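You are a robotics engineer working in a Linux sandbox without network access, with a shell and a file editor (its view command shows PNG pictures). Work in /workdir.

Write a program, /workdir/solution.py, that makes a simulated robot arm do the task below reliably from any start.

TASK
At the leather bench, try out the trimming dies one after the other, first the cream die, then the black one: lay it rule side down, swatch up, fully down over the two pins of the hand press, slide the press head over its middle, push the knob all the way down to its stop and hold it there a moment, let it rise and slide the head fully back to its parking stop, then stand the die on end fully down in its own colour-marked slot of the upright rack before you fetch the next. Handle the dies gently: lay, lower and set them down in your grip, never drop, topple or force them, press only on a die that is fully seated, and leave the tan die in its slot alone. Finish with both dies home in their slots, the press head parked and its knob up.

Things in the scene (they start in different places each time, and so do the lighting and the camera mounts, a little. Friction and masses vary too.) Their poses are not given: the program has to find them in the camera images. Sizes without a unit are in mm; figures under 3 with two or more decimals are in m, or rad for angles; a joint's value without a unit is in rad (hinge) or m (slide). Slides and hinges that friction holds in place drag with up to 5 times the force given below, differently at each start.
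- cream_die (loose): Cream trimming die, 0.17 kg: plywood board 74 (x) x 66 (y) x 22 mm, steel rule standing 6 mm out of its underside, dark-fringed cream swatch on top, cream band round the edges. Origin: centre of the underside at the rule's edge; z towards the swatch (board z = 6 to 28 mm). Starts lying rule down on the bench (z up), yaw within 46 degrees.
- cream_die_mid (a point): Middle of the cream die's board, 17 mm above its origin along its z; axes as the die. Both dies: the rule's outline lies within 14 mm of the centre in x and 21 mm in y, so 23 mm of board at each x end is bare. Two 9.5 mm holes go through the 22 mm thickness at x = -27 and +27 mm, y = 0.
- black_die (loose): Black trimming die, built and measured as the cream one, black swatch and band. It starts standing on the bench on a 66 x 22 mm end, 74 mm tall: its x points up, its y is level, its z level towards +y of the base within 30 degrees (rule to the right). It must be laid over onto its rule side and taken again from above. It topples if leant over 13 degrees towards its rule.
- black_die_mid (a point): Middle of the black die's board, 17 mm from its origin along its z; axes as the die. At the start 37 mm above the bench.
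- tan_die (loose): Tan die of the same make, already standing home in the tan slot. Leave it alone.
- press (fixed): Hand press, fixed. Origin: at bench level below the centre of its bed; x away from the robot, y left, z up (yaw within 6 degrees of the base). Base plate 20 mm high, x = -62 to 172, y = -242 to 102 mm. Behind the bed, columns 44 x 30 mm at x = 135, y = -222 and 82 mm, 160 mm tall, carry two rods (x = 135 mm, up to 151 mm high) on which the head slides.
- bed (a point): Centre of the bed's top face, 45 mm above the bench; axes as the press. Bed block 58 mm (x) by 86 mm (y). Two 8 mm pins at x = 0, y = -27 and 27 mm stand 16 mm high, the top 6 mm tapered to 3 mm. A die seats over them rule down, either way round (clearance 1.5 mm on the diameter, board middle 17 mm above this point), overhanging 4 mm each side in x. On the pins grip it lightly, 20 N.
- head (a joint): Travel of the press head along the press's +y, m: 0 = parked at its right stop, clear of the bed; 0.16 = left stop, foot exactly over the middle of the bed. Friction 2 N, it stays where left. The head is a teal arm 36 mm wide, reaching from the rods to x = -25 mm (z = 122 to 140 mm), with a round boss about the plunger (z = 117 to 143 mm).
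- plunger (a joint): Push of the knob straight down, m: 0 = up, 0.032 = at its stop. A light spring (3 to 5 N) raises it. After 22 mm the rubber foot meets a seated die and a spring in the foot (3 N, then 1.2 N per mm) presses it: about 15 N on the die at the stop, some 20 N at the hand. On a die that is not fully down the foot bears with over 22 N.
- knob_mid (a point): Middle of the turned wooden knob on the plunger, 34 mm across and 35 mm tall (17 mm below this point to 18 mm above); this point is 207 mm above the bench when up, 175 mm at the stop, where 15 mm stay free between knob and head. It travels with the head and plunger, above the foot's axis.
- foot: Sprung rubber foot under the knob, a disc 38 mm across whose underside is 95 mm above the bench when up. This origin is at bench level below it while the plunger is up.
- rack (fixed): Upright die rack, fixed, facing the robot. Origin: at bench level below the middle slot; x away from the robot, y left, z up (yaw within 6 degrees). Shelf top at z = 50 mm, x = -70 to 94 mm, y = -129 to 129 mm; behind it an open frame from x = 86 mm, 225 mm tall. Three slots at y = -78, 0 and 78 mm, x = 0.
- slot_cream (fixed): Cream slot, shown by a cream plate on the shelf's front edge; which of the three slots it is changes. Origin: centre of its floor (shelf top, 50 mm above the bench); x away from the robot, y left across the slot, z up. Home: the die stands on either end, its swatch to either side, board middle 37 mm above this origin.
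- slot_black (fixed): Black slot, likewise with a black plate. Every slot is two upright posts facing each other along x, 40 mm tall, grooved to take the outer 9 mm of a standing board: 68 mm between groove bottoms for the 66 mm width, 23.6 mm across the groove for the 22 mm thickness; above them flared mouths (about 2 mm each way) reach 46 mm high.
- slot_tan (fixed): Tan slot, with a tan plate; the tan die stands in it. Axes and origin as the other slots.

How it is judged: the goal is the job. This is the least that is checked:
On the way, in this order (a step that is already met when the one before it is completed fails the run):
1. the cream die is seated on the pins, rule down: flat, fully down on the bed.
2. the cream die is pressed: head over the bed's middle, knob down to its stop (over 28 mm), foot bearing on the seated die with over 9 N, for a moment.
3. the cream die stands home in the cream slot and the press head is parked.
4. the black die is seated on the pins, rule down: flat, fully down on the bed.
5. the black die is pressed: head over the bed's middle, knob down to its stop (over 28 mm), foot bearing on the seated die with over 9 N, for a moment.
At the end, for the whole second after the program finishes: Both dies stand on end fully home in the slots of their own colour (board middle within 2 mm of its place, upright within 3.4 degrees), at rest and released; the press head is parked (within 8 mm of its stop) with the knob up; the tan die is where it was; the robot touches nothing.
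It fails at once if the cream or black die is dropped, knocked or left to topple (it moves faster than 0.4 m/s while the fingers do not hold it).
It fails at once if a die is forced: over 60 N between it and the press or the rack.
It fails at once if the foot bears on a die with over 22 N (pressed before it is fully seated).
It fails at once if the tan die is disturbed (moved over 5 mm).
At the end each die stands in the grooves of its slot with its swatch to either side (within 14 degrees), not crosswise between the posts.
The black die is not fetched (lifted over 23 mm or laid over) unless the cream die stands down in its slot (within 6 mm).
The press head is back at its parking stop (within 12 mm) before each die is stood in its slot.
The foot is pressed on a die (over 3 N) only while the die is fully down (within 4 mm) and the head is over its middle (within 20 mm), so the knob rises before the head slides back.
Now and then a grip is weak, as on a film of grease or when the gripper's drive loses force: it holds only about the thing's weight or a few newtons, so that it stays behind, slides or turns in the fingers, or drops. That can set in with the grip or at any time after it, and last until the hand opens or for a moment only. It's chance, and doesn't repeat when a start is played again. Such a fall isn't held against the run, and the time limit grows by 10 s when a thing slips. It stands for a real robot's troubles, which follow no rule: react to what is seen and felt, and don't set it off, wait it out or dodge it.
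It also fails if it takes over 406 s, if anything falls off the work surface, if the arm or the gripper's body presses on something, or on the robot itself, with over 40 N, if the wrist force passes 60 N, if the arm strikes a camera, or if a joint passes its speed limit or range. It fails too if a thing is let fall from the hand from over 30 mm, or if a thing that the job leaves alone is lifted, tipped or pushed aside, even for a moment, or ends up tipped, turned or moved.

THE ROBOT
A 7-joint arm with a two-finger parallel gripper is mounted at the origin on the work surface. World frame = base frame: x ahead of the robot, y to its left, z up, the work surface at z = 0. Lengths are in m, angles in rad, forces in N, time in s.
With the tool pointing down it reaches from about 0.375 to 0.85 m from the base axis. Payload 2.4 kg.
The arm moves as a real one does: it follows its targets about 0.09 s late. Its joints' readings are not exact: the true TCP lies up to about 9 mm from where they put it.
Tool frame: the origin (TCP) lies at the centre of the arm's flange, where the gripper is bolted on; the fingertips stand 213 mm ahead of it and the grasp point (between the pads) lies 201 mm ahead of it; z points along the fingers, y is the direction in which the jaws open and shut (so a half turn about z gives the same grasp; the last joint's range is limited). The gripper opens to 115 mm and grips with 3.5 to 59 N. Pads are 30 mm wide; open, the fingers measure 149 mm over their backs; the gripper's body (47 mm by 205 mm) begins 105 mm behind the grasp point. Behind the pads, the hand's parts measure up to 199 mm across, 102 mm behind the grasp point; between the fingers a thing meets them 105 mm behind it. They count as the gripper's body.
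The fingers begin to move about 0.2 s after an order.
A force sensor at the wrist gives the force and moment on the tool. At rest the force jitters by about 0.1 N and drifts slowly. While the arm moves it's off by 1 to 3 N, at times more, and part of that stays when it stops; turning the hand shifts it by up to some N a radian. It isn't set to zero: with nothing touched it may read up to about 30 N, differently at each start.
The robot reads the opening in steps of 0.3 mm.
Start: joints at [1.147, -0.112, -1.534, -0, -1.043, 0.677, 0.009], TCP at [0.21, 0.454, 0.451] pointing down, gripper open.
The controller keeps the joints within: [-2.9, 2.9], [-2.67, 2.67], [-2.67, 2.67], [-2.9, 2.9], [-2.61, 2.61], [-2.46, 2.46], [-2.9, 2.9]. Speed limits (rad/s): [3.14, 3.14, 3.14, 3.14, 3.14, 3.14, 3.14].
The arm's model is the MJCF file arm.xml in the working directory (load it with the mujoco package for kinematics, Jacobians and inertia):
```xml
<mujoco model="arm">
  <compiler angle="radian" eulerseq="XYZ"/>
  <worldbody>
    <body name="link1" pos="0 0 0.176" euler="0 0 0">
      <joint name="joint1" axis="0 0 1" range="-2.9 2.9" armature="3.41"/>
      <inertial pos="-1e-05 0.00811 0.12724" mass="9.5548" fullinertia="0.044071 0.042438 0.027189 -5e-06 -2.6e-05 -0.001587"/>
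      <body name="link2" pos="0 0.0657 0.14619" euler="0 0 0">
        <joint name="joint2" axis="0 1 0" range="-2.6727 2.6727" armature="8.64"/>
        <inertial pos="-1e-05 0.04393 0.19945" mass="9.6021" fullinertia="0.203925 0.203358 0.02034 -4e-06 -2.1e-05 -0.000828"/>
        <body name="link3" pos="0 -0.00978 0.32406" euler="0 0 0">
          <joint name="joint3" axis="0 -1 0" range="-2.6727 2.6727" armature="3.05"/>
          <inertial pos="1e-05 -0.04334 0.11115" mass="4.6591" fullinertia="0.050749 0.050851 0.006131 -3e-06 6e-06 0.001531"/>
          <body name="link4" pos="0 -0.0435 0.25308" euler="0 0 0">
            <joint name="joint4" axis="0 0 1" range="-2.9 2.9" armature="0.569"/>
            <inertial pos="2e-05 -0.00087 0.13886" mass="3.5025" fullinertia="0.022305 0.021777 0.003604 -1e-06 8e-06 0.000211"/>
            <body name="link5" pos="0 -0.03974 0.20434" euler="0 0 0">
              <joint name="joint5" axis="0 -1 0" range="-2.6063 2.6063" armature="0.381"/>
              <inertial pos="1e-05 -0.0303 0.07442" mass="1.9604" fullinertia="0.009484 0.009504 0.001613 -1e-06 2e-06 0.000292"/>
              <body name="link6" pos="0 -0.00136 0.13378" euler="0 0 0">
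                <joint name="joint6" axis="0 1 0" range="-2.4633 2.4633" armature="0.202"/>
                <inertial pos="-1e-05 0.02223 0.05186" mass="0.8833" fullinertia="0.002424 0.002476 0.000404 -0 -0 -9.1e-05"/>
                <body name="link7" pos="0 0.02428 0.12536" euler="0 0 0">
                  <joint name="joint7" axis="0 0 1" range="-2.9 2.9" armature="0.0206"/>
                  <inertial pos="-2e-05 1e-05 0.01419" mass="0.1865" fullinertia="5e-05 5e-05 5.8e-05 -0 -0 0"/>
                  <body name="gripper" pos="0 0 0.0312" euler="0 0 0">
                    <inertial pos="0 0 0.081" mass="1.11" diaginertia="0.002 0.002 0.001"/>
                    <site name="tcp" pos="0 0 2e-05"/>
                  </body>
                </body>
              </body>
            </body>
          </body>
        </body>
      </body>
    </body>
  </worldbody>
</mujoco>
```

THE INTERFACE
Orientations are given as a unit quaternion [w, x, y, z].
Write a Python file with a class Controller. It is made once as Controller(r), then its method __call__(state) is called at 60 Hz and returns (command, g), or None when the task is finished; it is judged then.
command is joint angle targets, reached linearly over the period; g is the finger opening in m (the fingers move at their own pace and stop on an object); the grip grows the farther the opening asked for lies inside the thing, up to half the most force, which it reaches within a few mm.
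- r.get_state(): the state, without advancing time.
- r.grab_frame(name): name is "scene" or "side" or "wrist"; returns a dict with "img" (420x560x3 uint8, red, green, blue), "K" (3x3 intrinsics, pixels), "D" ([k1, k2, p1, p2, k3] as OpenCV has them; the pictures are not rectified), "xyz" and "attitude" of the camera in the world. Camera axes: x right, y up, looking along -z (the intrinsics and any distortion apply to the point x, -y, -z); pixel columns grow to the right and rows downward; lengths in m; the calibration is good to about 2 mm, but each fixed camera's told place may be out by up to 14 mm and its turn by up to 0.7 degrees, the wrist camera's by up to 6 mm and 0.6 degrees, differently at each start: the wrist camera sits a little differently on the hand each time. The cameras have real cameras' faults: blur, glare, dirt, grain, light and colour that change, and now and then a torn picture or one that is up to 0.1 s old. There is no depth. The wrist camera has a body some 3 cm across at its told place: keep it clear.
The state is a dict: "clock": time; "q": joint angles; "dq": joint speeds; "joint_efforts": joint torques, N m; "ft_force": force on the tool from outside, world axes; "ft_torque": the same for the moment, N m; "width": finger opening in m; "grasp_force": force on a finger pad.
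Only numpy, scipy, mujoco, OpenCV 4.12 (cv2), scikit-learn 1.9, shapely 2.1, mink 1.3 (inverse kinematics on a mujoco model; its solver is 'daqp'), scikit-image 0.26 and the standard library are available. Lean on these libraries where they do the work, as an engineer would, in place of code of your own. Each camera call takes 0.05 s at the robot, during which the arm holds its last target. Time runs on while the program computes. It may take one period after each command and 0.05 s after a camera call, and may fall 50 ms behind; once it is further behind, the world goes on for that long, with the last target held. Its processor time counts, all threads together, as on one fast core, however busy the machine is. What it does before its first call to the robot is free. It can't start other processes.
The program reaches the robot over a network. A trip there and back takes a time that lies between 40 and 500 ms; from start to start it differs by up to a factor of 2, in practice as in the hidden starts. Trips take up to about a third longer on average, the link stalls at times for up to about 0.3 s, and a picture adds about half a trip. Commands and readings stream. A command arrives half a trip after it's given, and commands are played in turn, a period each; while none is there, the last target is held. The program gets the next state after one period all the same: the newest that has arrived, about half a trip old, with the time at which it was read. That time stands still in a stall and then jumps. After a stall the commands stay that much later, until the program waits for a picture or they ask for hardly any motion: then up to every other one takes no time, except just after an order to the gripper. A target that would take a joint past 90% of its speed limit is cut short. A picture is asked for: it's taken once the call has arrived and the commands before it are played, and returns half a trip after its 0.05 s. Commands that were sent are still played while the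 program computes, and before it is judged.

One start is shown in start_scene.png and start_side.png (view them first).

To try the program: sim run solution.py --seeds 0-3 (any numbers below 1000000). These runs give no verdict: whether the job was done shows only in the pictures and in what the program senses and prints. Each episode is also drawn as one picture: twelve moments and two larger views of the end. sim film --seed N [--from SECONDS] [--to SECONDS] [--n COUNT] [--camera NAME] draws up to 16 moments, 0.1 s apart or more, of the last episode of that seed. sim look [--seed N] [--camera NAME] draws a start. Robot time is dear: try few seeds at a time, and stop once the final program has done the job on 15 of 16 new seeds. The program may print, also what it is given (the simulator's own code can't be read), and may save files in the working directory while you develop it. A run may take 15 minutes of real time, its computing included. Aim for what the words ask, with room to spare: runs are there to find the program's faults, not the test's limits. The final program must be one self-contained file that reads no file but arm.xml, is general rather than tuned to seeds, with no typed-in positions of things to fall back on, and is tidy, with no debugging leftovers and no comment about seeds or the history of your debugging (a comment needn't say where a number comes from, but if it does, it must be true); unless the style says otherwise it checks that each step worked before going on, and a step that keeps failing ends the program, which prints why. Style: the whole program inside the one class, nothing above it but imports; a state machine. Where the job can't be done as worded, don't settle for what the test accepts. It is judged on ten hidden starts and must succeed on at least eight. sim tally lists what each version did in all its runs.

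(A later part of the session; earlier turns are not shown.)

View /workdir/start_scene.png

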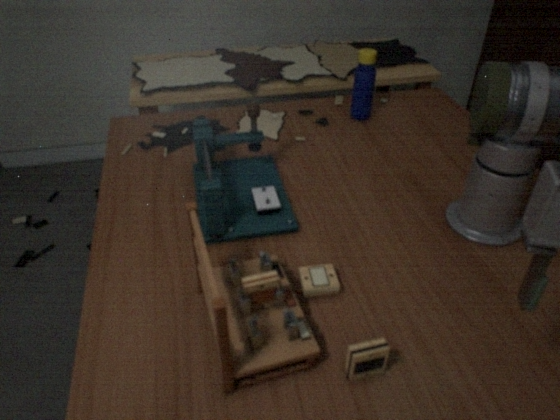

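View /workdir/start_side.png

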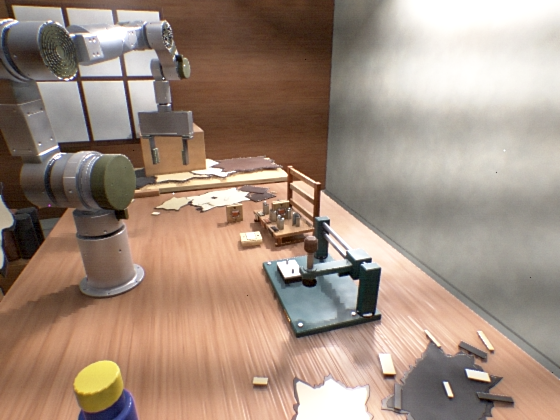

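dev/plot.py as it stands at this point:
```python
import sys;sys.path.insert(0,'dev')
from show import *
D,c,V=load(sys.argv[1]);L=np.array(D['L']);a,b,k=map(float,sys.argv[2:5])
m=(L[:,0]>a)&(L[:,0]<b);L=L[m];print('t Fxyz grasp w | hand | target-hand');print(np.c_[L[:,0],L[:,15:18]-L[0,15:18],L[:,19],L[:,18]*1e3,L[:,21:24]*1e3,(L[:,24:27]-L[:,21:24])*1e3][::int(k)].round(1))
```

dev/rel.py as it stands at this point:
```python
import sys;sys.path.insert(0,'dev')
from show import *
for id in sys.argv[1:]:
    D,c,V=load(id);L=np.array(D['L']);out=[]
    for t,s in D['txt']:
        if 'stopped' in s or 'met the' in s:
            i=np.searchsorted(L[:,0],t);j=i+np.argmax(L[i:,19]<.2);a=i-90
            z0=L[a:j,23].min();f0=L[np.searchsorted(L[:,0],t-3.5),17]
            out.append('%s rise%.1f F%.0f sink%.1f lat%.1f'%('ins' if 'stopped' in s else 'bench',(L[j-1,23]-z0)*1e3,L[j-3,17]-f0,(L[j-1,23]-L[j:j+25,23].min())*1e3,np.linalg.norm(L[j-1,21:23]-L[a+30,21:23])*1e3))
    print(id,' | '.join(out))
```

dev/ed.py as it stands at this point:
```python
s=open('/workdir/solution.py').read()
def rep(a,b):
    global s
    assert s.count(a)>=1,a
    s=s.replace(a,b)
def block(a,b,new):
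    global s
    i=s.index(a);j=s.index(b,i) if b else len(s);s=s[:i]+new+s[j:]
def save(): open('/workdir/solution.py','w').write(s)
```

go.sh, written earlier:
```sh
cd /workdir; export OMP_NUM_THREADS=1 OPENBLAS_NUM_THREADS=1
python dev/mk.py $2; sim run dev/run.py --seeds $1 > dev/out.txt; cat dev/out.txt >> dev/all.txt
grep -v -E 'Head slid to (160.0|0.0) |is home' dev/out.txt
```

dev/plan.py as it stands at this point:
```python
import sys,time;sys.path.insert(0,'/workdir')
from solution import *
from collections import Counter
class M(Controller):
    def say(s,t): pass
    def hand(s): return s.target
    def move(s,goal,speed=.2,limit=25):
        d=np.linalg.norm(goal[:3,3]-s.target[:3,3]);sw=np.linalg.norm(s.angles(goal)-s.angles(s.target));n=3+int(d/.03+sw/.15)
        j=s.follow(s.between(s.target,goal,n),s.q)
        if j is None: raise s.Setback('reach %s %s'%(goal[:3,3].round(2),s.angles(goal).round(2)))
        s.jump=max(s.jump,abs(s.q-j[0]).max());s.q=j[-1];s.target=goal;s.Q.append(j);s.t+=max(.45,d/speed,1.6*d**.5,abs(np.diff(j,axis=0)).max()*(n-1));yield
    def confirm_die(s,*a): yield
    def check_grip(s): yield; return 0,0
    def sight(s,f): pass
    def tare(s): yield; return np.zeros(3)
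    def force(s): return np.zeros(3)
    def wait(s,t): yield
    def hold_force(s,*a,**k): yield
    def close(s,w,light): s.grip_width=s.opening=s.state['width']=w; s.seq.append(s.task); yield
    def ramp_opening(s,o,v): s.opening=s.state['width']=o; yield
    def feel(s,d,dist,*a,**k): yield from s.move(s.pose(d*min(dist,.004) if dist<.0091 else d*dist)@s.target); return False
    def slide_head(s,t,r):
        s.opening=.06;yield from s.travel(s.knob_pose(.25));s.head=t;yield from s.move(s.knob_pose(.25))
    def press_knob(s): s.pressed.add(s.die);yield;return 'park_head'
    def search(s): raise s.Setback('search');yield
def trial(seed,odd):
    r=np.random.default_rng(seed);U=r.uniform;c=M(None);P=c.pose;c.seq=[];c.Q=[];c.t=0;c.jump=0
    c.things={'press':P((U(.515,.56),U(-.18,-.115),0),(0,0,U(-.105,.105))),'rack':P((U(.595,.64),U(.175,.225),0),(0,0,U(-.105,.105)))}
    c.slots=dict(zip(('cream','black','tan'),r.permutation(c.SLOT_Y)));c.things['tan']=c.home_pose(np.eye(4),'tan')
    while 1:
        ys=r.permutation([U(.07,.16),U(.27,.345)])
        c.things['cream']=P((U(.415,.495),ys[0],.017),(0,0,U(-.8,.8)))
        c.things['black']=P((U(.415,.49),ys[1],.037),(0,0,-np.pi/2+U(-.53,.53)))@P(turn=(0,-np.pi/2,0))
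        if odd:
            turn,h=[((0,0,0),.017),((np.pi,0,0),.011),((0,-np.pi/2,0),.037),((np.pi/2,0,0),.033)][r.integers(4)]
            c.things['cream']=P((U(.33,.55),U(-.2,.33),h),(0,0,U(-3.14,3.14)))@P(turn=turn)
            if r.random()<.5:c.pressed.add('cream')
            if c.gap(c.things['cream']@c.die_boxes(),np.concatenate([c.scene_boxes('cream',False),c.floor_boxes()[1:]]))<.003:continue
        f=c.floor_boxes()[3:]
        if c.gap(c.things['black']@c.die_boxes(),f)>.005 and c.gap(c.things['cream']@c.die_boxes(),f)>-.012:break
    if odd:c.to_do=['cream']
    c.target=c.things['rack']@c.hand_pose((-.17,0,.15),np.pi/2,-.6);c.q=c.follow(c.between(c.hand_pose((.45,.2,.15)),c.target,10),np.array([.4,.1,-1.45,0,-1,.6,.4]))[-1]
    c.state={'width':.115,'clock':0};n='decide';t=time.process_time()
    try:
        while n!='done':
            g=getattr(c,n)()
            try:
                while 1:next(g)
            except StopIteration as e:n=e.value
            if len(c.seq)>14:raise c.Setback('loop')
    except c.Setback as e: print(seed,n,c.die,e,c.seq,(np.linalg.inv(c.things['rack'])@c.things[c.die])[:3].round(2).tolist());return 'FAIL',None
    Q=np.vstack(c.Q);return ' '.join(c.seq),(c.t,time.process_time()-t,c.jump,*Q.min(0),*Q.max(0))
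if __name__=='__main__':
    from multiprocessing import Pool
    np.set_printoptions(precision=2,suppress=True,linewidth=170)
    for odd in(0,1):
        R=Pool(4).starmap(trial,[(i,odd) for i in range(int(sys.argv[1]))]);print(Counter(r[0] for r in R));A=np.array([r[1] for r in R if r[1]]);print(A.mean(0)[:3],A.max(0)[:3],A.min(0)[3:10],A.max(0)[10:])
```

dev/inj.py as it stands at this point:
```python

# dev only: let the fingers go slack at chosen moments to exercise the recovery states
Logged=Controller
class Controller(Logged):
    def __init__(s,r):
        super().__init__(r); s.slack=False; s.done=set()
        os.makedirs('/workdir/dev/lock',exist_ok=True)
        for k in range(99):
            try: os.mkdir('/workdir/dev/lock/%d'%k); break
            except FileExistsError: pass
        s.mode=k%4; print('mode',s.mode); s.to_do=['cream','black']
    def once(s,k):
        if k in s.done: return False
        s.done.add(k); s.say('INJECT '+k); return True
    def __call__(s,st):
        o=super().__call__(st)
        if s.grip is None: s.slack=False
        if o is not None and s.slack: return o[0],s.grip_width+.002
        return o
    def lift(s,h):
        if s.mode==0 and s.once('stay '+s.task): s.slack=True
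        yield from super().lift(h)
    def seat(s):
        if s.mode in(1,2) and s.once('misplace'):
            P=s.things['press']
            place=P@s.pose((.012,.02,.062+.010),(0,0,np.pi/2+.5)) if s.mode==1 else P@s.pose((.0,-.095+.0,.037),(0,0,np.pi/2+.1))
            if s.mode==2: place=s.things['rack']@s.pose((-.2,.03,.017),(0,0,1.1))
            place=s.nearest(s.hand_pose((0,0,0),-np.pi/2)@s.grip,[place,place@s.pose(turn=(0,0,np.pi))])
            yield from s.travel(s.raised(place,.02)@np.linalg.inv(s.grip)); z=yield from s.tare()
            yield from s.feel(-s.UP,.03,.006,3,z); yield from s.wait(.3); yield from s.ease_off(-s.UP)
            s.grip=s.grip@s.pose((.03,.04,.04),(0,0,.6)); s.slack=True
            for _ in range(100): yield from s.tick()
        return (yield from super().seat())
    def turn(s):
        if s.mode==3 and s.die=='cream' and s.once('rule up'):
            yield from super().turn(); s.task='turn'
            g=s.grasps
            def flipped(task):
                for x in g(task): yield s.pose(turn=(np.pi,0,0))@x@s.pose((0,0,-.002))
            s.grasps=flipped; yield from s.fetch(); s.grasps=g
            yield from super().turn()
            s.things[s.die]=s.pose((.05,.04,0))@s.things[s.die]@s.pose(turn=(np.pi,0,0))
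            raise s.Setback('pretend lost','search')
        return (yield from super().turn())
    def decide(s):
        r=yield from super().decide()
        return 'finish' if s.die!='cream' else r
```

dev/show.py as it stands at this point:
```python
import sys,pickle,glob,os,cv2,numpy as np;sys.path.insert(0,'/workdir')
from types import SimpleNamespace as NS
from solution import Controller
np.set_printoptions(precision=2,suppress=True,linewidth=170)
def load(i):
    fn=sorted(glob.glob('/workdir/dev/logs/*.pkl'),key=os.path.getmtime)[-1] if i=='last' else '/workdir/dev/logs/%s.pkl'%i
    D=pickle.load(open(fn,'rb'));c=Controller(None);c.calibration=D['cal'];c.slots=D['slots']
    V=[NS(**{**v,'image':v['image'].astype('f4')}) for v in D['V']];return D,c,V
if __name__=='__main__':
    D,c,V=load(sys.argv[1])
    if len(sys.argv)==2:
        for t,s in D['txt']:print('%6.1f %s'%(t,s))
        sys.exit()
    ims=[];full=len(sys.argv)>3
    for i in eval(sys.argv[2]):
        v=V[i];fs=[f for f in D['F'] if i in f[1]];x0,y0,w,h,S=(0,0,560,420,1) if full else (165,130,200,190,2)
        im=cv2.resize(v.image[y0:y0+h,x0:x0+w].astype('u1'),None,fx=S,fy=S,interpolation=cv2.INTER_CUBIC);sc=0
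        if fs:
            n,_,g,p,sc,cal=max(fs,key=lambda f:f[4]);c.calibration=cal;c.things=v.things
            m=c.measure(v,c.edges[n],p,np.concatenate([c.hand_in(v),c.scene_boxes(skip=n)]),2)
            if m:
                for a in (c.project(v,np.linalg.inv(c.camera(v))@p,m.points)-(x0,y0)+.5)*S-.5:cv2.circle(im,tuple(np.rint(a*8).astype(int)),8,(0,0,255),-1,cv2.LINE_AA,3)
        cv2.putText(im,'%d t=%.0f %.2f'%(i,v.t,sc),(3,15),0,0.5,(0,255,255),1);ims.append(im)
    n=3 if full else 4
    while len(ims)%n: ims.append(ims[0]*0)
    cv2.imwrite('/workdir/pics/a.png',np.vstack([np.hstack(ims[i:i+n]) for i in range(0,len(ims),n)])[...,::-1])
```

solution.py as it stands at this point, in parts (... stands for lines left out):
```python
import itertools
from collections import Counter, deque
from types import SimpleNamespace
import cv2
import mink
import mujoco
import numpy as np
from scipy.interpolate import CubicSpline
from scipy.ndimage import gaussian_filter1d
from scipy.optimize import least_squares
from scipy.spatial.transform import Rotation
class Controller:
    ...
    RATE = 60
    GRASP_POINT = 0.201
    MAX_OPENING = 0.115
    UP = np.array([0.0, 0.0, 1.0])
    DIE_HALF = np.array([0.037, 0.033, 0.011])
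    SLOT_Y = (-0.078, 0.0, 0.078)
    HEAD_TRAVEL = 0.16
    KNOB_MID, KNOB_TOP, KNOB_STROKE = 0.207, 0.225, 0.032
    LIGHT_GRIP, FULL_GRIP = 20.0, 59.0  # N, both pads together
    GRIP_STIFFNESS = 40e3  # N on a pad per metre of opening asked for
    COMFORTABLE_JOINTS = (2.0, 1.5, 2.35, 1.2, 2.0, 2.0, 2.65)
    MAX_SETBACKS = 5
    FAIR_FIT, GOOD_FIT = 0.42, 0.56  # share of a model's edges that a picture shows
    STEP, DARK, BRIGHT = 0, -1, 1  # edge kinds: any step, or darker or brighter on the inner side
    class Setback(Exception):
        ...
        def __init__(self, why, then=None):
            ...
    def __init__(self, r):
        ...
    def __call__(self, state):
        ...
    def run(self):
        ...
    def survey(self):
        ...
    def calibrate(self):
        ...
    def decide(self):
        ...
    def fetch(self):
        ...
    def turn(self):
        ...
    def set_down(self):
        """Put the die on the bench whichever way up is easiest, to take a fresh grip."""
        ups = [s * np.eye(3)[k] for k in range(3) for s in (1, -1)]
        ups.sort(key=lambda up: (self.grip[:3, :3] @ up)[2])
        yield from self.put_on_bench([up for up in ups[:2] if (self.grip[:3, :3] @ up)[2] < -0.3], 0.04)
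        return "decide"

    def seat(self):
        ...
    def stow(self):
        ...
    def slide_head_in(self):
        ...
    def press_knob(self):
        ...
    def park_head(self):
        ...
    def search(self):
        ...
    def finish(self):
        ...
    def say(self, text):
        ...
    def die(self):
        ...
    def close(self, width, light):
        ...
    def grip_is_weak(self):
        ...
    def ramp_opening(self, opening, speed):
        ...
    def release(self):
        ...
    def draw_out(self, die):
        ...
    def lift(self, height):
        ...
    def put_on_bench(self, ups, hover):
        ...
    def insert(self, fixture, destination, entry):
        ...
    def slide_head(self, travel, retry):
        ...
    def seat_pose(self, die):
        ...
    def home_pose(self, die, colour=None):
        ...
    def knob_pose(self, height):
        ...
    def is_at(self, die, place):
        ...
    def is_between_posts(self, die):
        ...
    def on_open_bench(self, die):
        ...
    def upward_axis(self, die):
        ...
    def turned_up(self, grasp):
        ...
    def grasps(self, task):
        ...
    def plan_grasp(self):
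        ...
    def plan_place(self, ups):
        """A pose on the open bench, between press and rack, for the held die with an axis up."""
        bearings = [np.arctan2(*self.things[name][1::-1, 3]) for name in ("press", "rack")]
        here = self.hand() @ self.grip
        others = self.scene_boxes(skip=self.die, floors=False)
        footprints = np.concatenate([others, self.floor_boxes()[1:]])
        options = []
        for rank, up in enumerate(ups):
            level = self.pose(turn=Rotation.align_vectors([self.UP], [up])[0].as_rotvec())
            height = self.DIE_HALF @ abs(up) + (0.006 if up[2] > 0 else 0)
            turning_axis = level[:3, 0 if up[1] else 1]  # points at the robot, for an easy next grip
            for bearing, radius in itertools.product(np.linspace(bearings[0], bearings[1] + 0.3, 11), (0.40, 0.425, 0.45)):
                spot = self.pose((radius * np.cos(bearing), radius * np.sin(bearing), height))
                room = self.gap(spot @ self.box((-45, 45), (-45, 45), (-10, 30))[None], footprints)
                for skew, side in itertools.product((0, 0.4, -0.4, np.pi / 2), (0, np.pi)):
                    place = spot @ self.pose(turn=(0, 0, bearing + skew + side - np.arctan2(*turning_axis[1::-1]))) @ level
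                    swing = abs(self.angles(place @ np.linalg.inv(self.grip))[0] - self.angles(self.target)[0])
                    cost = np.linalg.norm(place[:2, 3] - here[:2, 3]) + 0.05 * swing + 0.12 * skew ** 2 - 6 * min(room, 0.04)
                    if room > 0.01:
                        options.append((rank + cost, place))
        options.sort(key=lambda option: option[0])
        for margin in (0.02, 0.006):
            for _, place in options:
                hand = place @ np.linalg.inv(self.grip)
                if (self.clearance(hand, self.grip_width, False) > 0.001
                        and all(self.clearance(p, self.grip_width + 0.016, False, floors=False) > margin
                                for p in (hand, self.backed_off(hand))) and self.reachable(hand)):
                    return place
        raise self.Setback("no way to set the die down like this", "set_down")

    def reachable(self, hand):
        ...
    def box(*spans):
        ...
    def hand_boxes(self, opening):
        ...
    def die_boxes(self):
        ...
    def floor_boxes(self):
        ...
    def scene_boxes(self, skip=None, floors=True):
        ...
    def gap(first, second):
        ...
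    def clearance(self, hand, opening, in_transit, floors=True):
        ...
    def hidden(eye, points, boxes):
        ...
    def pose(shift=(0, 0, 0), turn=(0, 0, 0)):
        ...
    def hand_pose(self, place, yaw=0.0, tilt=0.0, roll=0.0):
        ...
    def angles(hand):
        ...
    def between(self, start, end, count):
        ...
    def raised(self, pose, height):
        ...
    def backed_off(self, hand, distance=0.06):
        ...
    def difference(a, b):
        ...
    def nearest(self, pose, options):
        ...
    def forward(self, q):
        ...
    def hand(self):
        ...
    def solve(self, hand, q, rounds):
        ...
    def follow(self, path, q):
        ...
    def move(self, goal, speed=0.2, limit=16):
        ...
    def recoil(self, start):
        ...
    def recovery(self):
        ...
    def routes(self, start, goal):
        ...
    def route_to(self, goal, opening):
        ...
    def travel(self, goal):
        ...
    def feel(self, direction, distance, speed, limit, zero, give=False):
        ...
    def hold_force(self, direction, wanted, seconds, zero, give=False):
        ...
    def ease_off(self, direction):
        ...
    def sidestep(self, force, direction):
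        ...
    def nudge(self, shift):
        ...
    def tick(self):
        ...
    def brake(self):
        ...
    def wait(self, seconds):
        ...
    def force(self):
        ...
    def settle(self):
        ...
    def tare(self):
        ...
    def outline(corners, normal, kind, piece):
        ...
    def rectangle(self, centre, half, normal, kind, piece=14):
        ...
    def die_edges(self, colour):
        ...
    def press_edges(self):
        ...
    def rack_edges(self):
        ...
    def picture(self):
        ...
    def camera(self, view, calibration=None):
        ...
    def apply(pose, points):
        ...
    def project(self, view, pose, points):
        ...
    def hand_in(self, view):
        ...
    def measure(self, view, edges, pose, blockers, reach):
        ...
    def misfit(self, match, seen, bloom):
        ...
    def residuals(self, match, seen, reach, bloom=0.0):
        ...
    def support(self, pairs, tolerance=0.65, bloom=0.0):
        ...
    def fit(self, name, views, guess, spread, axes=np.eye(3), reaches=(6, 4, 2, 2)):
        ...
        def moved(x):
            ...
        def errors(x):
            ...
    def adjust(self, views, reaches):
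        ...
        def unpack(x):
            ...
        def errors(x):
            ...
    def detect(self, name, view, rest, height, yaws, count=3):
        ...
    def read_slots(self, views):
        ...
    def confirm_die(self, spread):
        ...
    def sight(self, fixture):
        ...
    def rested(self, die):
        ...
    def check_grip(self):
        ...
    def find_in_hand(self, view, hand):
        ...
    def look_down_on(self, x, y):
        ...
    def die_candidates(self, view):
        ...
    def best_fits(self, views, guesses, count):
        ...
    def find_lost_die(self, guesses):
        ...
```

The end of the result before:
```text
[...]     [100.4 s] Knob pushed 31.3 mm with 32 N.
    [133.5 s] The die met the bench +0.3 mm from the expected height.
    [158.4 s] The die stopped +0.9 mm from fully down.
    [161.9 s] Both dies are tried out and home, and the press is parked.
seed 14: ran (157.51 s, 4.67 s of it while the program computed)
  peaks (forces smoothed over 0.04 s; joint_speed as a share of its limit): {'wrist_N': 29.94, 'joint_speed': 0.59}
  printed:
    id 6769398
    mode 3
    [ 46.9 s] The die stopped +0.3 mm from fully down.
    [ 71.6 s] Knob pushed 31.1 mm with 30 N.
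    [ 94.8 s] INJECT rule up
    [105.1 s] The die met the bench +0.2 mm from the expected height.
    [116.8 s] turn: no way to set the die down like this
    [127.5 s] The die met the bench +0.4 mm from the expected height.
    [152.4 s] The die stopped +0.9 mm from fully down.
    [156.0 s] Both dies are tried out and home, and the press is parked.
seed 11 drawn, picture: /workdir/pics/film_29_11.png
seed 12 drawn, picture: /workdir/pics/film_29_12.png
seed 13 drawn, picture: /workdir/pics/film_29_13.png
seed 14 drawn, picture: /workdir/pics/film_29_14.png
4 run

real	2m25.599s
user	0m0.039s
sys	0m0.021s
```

```bash
cd /workdir; python dev/plot.py 6694150 44 51 15; python dev/rel.py 6686350 6758840 6769398; python dev/show.py 6758840 | sed -n 5,14p; sim film --seed 11 --from 44 --to 52 --n 8 --camera wrist
```

```text
t Fxyz grasp w | hand | target-hand
[[  44.     0.     0.     0.     9.5   66.   538.  -143.9   84.9   -0.    -0.    -0.8]
 [  44.3   -0.2    0.3    0.     9.5   66.   537.9 -143.9   84.1   -0.    -0.    -0.8]
 [  44.5   -0.2   -0.2   -0.     9.5   66.   538.  -143.9   83.4   -0.    -0.    -0.8]
 [  44.7   -0.2   -0.     0.3    9.5   66.   537.9 -143.9   82.9   -0.    -0.    -1. ]
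 [  45.    -0.     0.1    0.1    9.5   66.   537.9 -143.9   82.3    0.    -0.1   -0.9]
 [  45.2   -0.2   -0.    -0.2    9.5   66.   538.  -143.9   81.5   -0.    -0.    -0.9]
 [  45.5   -0.1   -0.1   -0.4    9.5   66.   538.  -143.9   80.8   -0.    -0.    -0.9]
 [  45.8   -0.4   -0.2   -0.2    9.5   66.   537.9 -143.9   80.    -0.    -0.    -0.9]
 [  46.    -0.     0.    -0.4    9.5   66.   537.9 -143.9   79.3    0.    -0.    -0.8]
 [  46.3   -0.3   -0.1    1.6    9.5   66.   538.1 -144.    78.9   -0.1    0.    -1.2]
 [  46.5   -1.     0.2    6.3    9.4   66.   538.1 -144.    78.7   -0.2    0.    -1.2]
 [  46.8   -1.2    0.2    8.1    9.3   66.   538.2 -144.    78.5   -0.2    0.1   -0.5]
 [  47.    -1.2    0.2    8.2    9.3   66.   538.2 -144.    78.5   -0.2    0.1    0. ]
 [  47.3   -1.5    0.1    7.8    9.3   66.   538.2 -144.    78.5   -0.2    0.1   -0. ]
 [  47.5   -1.3    0.6    1.2    0.2   67.9  537.8 -143.9   77.6    0.2   -0.1    0.9]
 [  47.8    0.4    0.1    1.6    0.7   68.1  538.5 -144.1   77.9   -0.5    0.1    0.6]
 [  48.     0.4    0.4    1.4    0.6   68.1  538.5 -144.1   77.9   -0.5    0.1    0.6]
 [  48.3    0.1    0.1    1.2    0.6   68.1  538.4 -144.1   77.9   -0.5    0.1    0.6]
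 [  48.5    0.5    0.3    1.3    0.7   68.1  538.2 -144.    77.9   -0.3    0.     0.6]
 [  48.8    0.6   -0.2    1.4    0.7   68.1  538.  -143.9   77.9   -0.2    0.1    0.4]
 [  49.     0.3    0.     1.7    0.7   68.1  537.8 -143.9   77.9   -2.     2.5   -2.1]
 [  49.2    0.9    0.2    2.8    0.9   68.1  537.1 -143.7   77.8   -6.5    8.6   -8.4]
 [  49.5    0.8   -1.3    2.8    0.7   68.1  532.1 -140.    72.8   -8.6   13.2  -12.1]
 [  49.8    3.    -7.5   17.8   11.4   68.1  531.4 -137.2   69.5  -13.5   17.1  -15.7]
 [  50.     7.9   -7.6   25.8   19.3   68.4  532.1 -131.5   65.4    3.4  -10.     9.8]
 [  50.3    2.3    0.9    0.3    8.9   68.1  529.8 -135.1   70.9    5.7   -6.5    4.3]]
6686350 ins rise0.0 F12 sink1.4 lat0.3 | bench rise0.0 F7 sink1.2 lat0.3 | ins rise0.0 F11 sink2.4 lat0.1
6758840 ins rise0.0 F11 sink1.0 lat0.5 | bench rise0.0 F7 sink1.4 lat0.6 | ins rise0.0 F10 sink1.7 lat0.5
6769398 ins rise0.0 F12 sink1.2 lat0.3 | bench rise0.0 F8 sink1.3 lat0.4 | bench rise0.0 F7 sink0.9 lat0.2 | ins rise0.0 F11 sink1.8 lat0.1
  37.6     grip v12 [0.69, 0.67, 2] d=[-0.1  0.1  0.1] rot [-0.  -0.2 -0.1] F=9.4 w=66.0 g=65.8
  37.6 INJECT misplace
  51.4 seat: the die slipped out of the fingers
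  59.9     decide cream fetch seat
  61.3     confirm v15 0.78 d=[-0.   0.3 -0.4] turn 0.2
  66.5     grip v16 [0.85, 0.85, 2] d=[-0.4  0.3 -0.2] rot [ 0.   0.1 -0.1] F=10.0 w=73.9 g=73.8
  70.7     grip v17 [0.81, 0.8, 2] d=[ 0.3 -0.2  0.1] rot [-0.  -0.2 -0. ] F=10.0 w=73.9 g=73.8
  76.4 The die stopped +0.2 mm from fully down.
  79.0     confirm v18 0.77 d=[-0.2 -0.  -0.1] turn 0.2
  79.1     decide cream slide_head_in seat
picture: /workdir/pics/part_1_11.png
```

```bash
cd /workdir; export OMP_NUM_THREADS=1 OPENBLAS_NUM_THREADS=1; python - <<'E'
import sys;sys.path.insert(0,'dev')
from ed import *
rep("        for margin in (0.02, 0.006):\n","        for margin, under_tips in ((0.02, 0.001), (0.006, 0.001), (0.003, -0.003)):\n")
rep("if (self.clearance(hand, self.grip_width, False) > 0.001\n","if (self.clearance(hand, self.grip_width, False) > under_tips\n")
rep('''raise self.Setback("no way to set the die down like this", "set_down")''','''raise self.Setback("no way to set the die down like this", "set_down" if len(ups) == 1 else None)''')
rep("yield from self.put_on_bench([up for up in ups[:2] if (self.grip[:3, :3] @ up)[2] < -0.3], 0.04)","yield from self.put_on_bench(ups[:2], 0.04)")
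save()
s=open('dev/inj.py').read()
a=s.index('    def lift(');b=s.index('    def turn(')
s=s[:a]+'''    def sight(s,f):
        super().sight(f)
        if (s.mode,f) in((0,'press'),(2,'rack')) and s.once('drop '+f): s.slack=True
    def move(s,goal,*a,**k):
        for _ in super().move(goal,*a,**k):
            if s.mode==1 and s.grip is not None and s.task in('seat','stow'):
                u=(np.linalg.inv(s.things['press'])@s.target)[:3,3]
                if s.task=='seat' and u[1]<.05 and s.once('drop on the way to the pins'): s.slack=True
                if s.task=='stow' and s.target[2,3]>.15 and s.once('drop standing'): s.slack=True
            yield
'''+s[b:].replace("(0,0,-.002)","(0,0,-.007)").replace("s.pose(turn=(np.pi,0,0))@x@s.pose((0,0,-.007))","s.pose((0,0,-.006),(np.pi,0,0))@x")
open('dev/inj.py','w').write(s)
E
rm -rf dev/lock; time bash dev/go.sh 11-14 dev/inj.py
```

```text
seed 11: ran (139.72 s, 7.13 s of it while the program computed)
  peaks (forces smoothed over 0.04 s; joint_speed as a share of its limit): {'wrist_N': 31.08, 'joint_speed': 0.59}
  printed:
    id 4558442
    mode 0
    [ 41.5 s] INJECT drop press
    [ 44.9 s] The die stopped +14.3 mm from fully down.
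    [ 47.8 s] seat: the die slipped out of the fingers
    [ 76.3 s] Knob pushed 31.1 mm with 31 N.
    [108.9 s] The die met the bench +0.4 mm from the expected height.
    [134.6 s] The die stopped +1.3 mm from fully down.
    [138.2 s] Both dies are tried out and home, and the press is parked.
seed 12: ran (139.04 s, 10.09 s of it while the program computed)
  peaks (forces smoothed over 0.04 s; joint_speed as a share of its limit): {'wrist_N': 30.47, 'joint_speed': 0.59}
  printed:
    id 4605147
    mode 2
    [ 47.7 s] The die stopped +0.5 mm from fully down.
    [ 72.3 s] Knob pushed 31.1 mm with 30 N.
    [105.5 s] The die met the bench -0.1 mm from the expected height.
    [120.8 s] INJECT drop rack
    [121.4 s] stow: the die slipped out of the fingers
    [137.6 s] Both dies are tried out and home, and the press is parked.
seed 13: ran (168.02 s, 6.62 s of it while the program computed)
  peaks (forces smoothed over 0.04 s; joint_speed as a share of its limit): {'wrist_N': 30.54, 'joint_speed': 0.59}
  printed:
    id 4561547
    mode 1
    [ 39.8 s] INJECT drop on the way to the pins
    [ 40.6 s] seat: the die slipped out of the fingers
    [ 68.8 s] The die stopped +0.4 mm from fully down.
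    [ 93.5 s] Knob pushed 31.3 mm with 30 N.
    [127.1 s] The die met the bench -0.2 mm from the expected height.
    [137.9 s] INJECT drop standing
    [138.6 s] stow: the die slipped out of the fingers
    [163.0 s] The die stopped +0.8 mm from fully down.
    [166.6 s] Both dies are tried out and home, and the press is parked.
seed 14: ran (207.41 s, 8.07 s of it while the program computed)
  peaks (forces smoothed over 0.04 s; joint_speed as a share of its limit): {'wrist_N': 30.04, 'joint_speed': 0.6}
  printed:
    id 4645548
    mode 3
    [ 46.8 s] The die stopped +0.4 mm from fully down.
    [ 71.6 s] Knob pushed 31.1 mm with 30 N.
    [ 94.8 s] INJECT rule up
    [105.0 s] The die met the bench +0.2 mm from the expected height.
    [126.8 s] The die met the bench +0.1 mm from the expected height.
    [129.3 s] turn: pretend lost
    [145.2 s] fetch: the die slips in the fingers
    [155.4 s] The die met the bench -1.1 mm from the expected height.
    [177.6 s] The die met the bench +0.9 mm from the expected height.
    [202.4 s] The die stopped +0.9 mm from fully down.
    [205.9 s] Both dies are tried out and home, and the press is parked.
seed 11 drawn, picture: /workdir/pics/film_33_11.png
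seed 12 drawn, picture: /workdir/pics/film_33_12.png
seed 13 drawn, picture: /workdir/pics/film_33_13.png
seed 14 drawn, picture: /workdir/pics/film_33_14.png
4 run

real	3m20.994s
user	0m0.051s
sys	0m0.029s
```

```bash
cd /workdir; python dev/show.py 4645548 | sed -n '18,42p'; python dev/show.py 4605147 | tail -9;  python dev/show.py 4558442 | sed -n 5,16p; python dev/show.py 4645548 'range(19,31)'; cp pics/a.png pics/b.png; python dev/show.py 4605147 'range(21,len(V))' f; cp pics/a.png pics/c.png;  python dev/show.py 4561547 '[13,14,15,23,24,25]' f; python -c "
import cv2,numpy as np
cv2.imwrite('pics/a.png',np.vstack([cv2.imread('pics/c.png'),cv2.imread('pics/a.png')]))"; python dev/plot.py 4558442 42 48.5 20
```

View /workdir/pics/b.png

View /workdir/pics/a.png

```text
 105.0 The die met the bench +0.2 mm from the expected height.
 107.4     confirm v18 0.70 d=[-0.3  0.1  0.3] turn 0.4
 111.4     confirm v19 0.66 d=[1.  1.9 0.5] turn 0.7
 116.7     grip v20 [0.65, 0.65, 2] d=[ 0.5 -0.2  0.5] rot [-0.   0.5  0.4] F=29.5 w=65.8 g=63.0
 121.1     grip v21 [0.66, 0.62, 2] d=[ 1.1 -0.3 -0.1] rot [-0.1 -0.3 -0.4] F=29.5 w=65.8 g=63.0
 126.8 The die met the bench +0.1 mm from the expected height.
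 129.3     confirm v22 0.67 d=[-0.4  1.2 -0.5] turn 0.6
 129.3 turn: pretend lost
 138.0     decide cream fetch turn
 139.9     confirm v25 0.66 d=[ 0.2 -0.  -0.7] turn 0.4
 145.2     grip v26 [0.46, 0.54, 14] d=[ 1.  -0.1  0.9] rot [-0.2 -7.3 -0.1] F=29.5 w=73.9 g=71.0
 145.2 fetch: the die slips in the fingers
 147.0     grip v27 [0.62, 0.51, 2] d=[-0.4  0.  -0.1] rot [-0.1  0.1  0.1] F=29.5 w=73.9 g=71.0
 155.4 The die met the bench -1.1 mm from the expected height.
 157.9     confirm v28 0.74 d=[-0.2  0.2 -1.2] turn 0.3
 158.0     decide cream fetch turn
 161.8     confirm v29 0.65 d=[0.6 0.2 0.1] turn 0.6
 167.2     grip v30 [0.65, 0.66, 2] d=[ 0.2 -0.2 -0.6] rot [ 0.1 -0.2  0.2] F=29.5 w=65.8 g=63.0
 171.6     grip v31 [0.41, 0.54, 14] d=[-1.7 -0.2 -1.6] rot [-0.1  3.3 -0.2] F=29.5 w=65.8 g=63.0
 177.6 The die met the bench +0.9 mm from the expected height.
 180.2     confirm v32 0.63 d=[-0.2 -0.9  0.7] turn 1.0
 180.2     decide cream fetch stow
 182.8     confirm v33 0.79 d=[1.3 2.1 0.1] turn 0.4
 188.2     grip v34 [0.76, 0.76, 2] d=[-0.1 -0.1 -0.2] rot [-0.  0. -0.] F=29.5 w=21.8 g=19.0
 193.2     grip v35 [0.74, 0.77, 2] d=[-1.   0.2 -0.4] rot [-0.  -0.2  0.1] F=29.5 w=21.8 g=19.0
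 107.9     decide cream fetch stow
 110.5     confirm v19 0.72 d=[ 0.2 -0.7  0.4] turn 0.6
 115.9     grip v20 [0.69, 0.7, 2] d=[-0.3 -0.2 -0.4] rot [-0.   0.1  0. ] F=29.5 w=21.8 g=19.0
 120.8     grip v21 [0.68, 0.68, 2] d=[ 0.1 -0.2 -0.1] rot [-0.  -0.1 -0.4] F=29.5 w=21.8 g=19.0
 120.8 INJECT drop rack
 121.4 stow: the die slipped out of the fingers
 136.8 The cream die is home.
 136.8     decide black decide stow
 137.6 Both dies are tried out and home, and the press is parked.
  38.3     grip v12 [0.8, 0.8, 2] d=[-0.4 -0.1 -0.3] rot [ 0.  -0.3 -0.1] F=9.3 w=66.0 g=65.8
  41.5     grip v13 [0.75, 0.74, 2] d=[-0.2 -0.4  0.2] rot [-0.  -0.2  0.1] F=9.3 w=66.0 g=65.8
  41.5 INJECT drop press
  44.9 The die stopped +14.3 mm from fully down.
  47.8 seat: the die slipped out of the fingers
  55.6     decide cream slide_head_in seat
  66.6 Head slid to 160.0 mm.
  76.3 Knob pushed 31.1 mm with 31 N.
  87.3 Head slid to 0.0 mm.
  88.8     decide cream fetch turn
  93.5     confirm v16 0.85 d=[-0.   0.   0.5] turn 0.2
  98.6     grip v17 [0.84, 0.85, 2] d=[-0.2 -0.3 -0.2] rot [-0.1  0.  -0. ] F=9.2 w=66.0 g=65.8
t Fxyz grasp w | hand | target-hand
[[  42.     0.     0.     0.     0.    67.9  525.3 -163.    86.1   -0.7    0.1   -9.3]
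 [  42.3   -2.7   -1.     4.2    2.7   68.1  523.  -162.8   77.7    1.6   -0.    -0.9]
 [  42.7   -3.6   -0.2    6.9    4.    68.1  523.  -162.8   77.5    1.7   -0.1   -0.7]
 [  43.    -3.6   -0.3    6.7    4.    68.1  523.  -162.8   77.5    1.7   -0.1   -0.7]
 [  43.4   -3.7   -0.4    6.8    4.    68.1  523.  -162.8   77.5    1.7   -0.1   -0.7]
 [  43.7   -3.7   -0.4    6.8    4.    68.1  523.  -162.8   77.5    1.7   -0.1   -1.7]
 [  44.    -4.2   -0.     9.7    5.5   68.1  522.9 -162.8   77.4    1.8   -0.1   -2.6]
 [  44.4   -4.9   -0.    13.6    7.4   68.1  522.8 -162.7   77.2    1.8   -0.1   -2.9]
 [  44.7   -5.1    0.5   15.     7.9   68.1  522.8 -162.7   77.1    1.9   -0.1   -2.8]
 [  45.    -5.1    0.5   14.8    7.9   68.1  522.8 -162.7   77.1    1.9   -0.1   -2.7]
 [  45.4   -5.2    0.3   14.8    7.9   68.1  522.8 -162.7   77.1    1.9   -0.1   -2.7]
 [  45.7   -5.1    0.5   14.9    7.9   68.1  522.8 -162.7   77.1    1.9   -0.1   -2.7]
 [  46.    -5.1    0.4   14.6    7.9   68.1  522.8 -162.7   77.1    1.9   -0.1   -2.7]
 [  46.3   -5.3    0.2   14.7    7.9   68.1  522.8 -162.7   77.1    1.9   -0.1   -2.7]
 [  46.7   -5.1    0.4   14.8    7.9   68.1  522.8 -162.7   77.1    1.9   -0.1    2.6]
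 [  47.    -4.2   -0.1   11.3    6.2   68.1  522.8 -162.7   77.2    1.9   -0.1    9.2]
 [  47.4    1.1   -1.2    1.3    0.6   68.1  527.  -163.4   84.6   -2.4    0.6    1.8]
 [  47.7    0.3   -0.7   -0.3    0.    68.1  524.8 -162.7   85.8   -0.2   -0.2    2.3]
 [  48.     0.7   -0.    -0.2    0.    68.1  525.2 -162.8   88.5   -0.5   -0.    -0.4]
 [  48.3    0.2   -0.6   -0.2    0.    80.7  524.9 -162.7   88.4   -0.2   -0.1   -0.3]]
```

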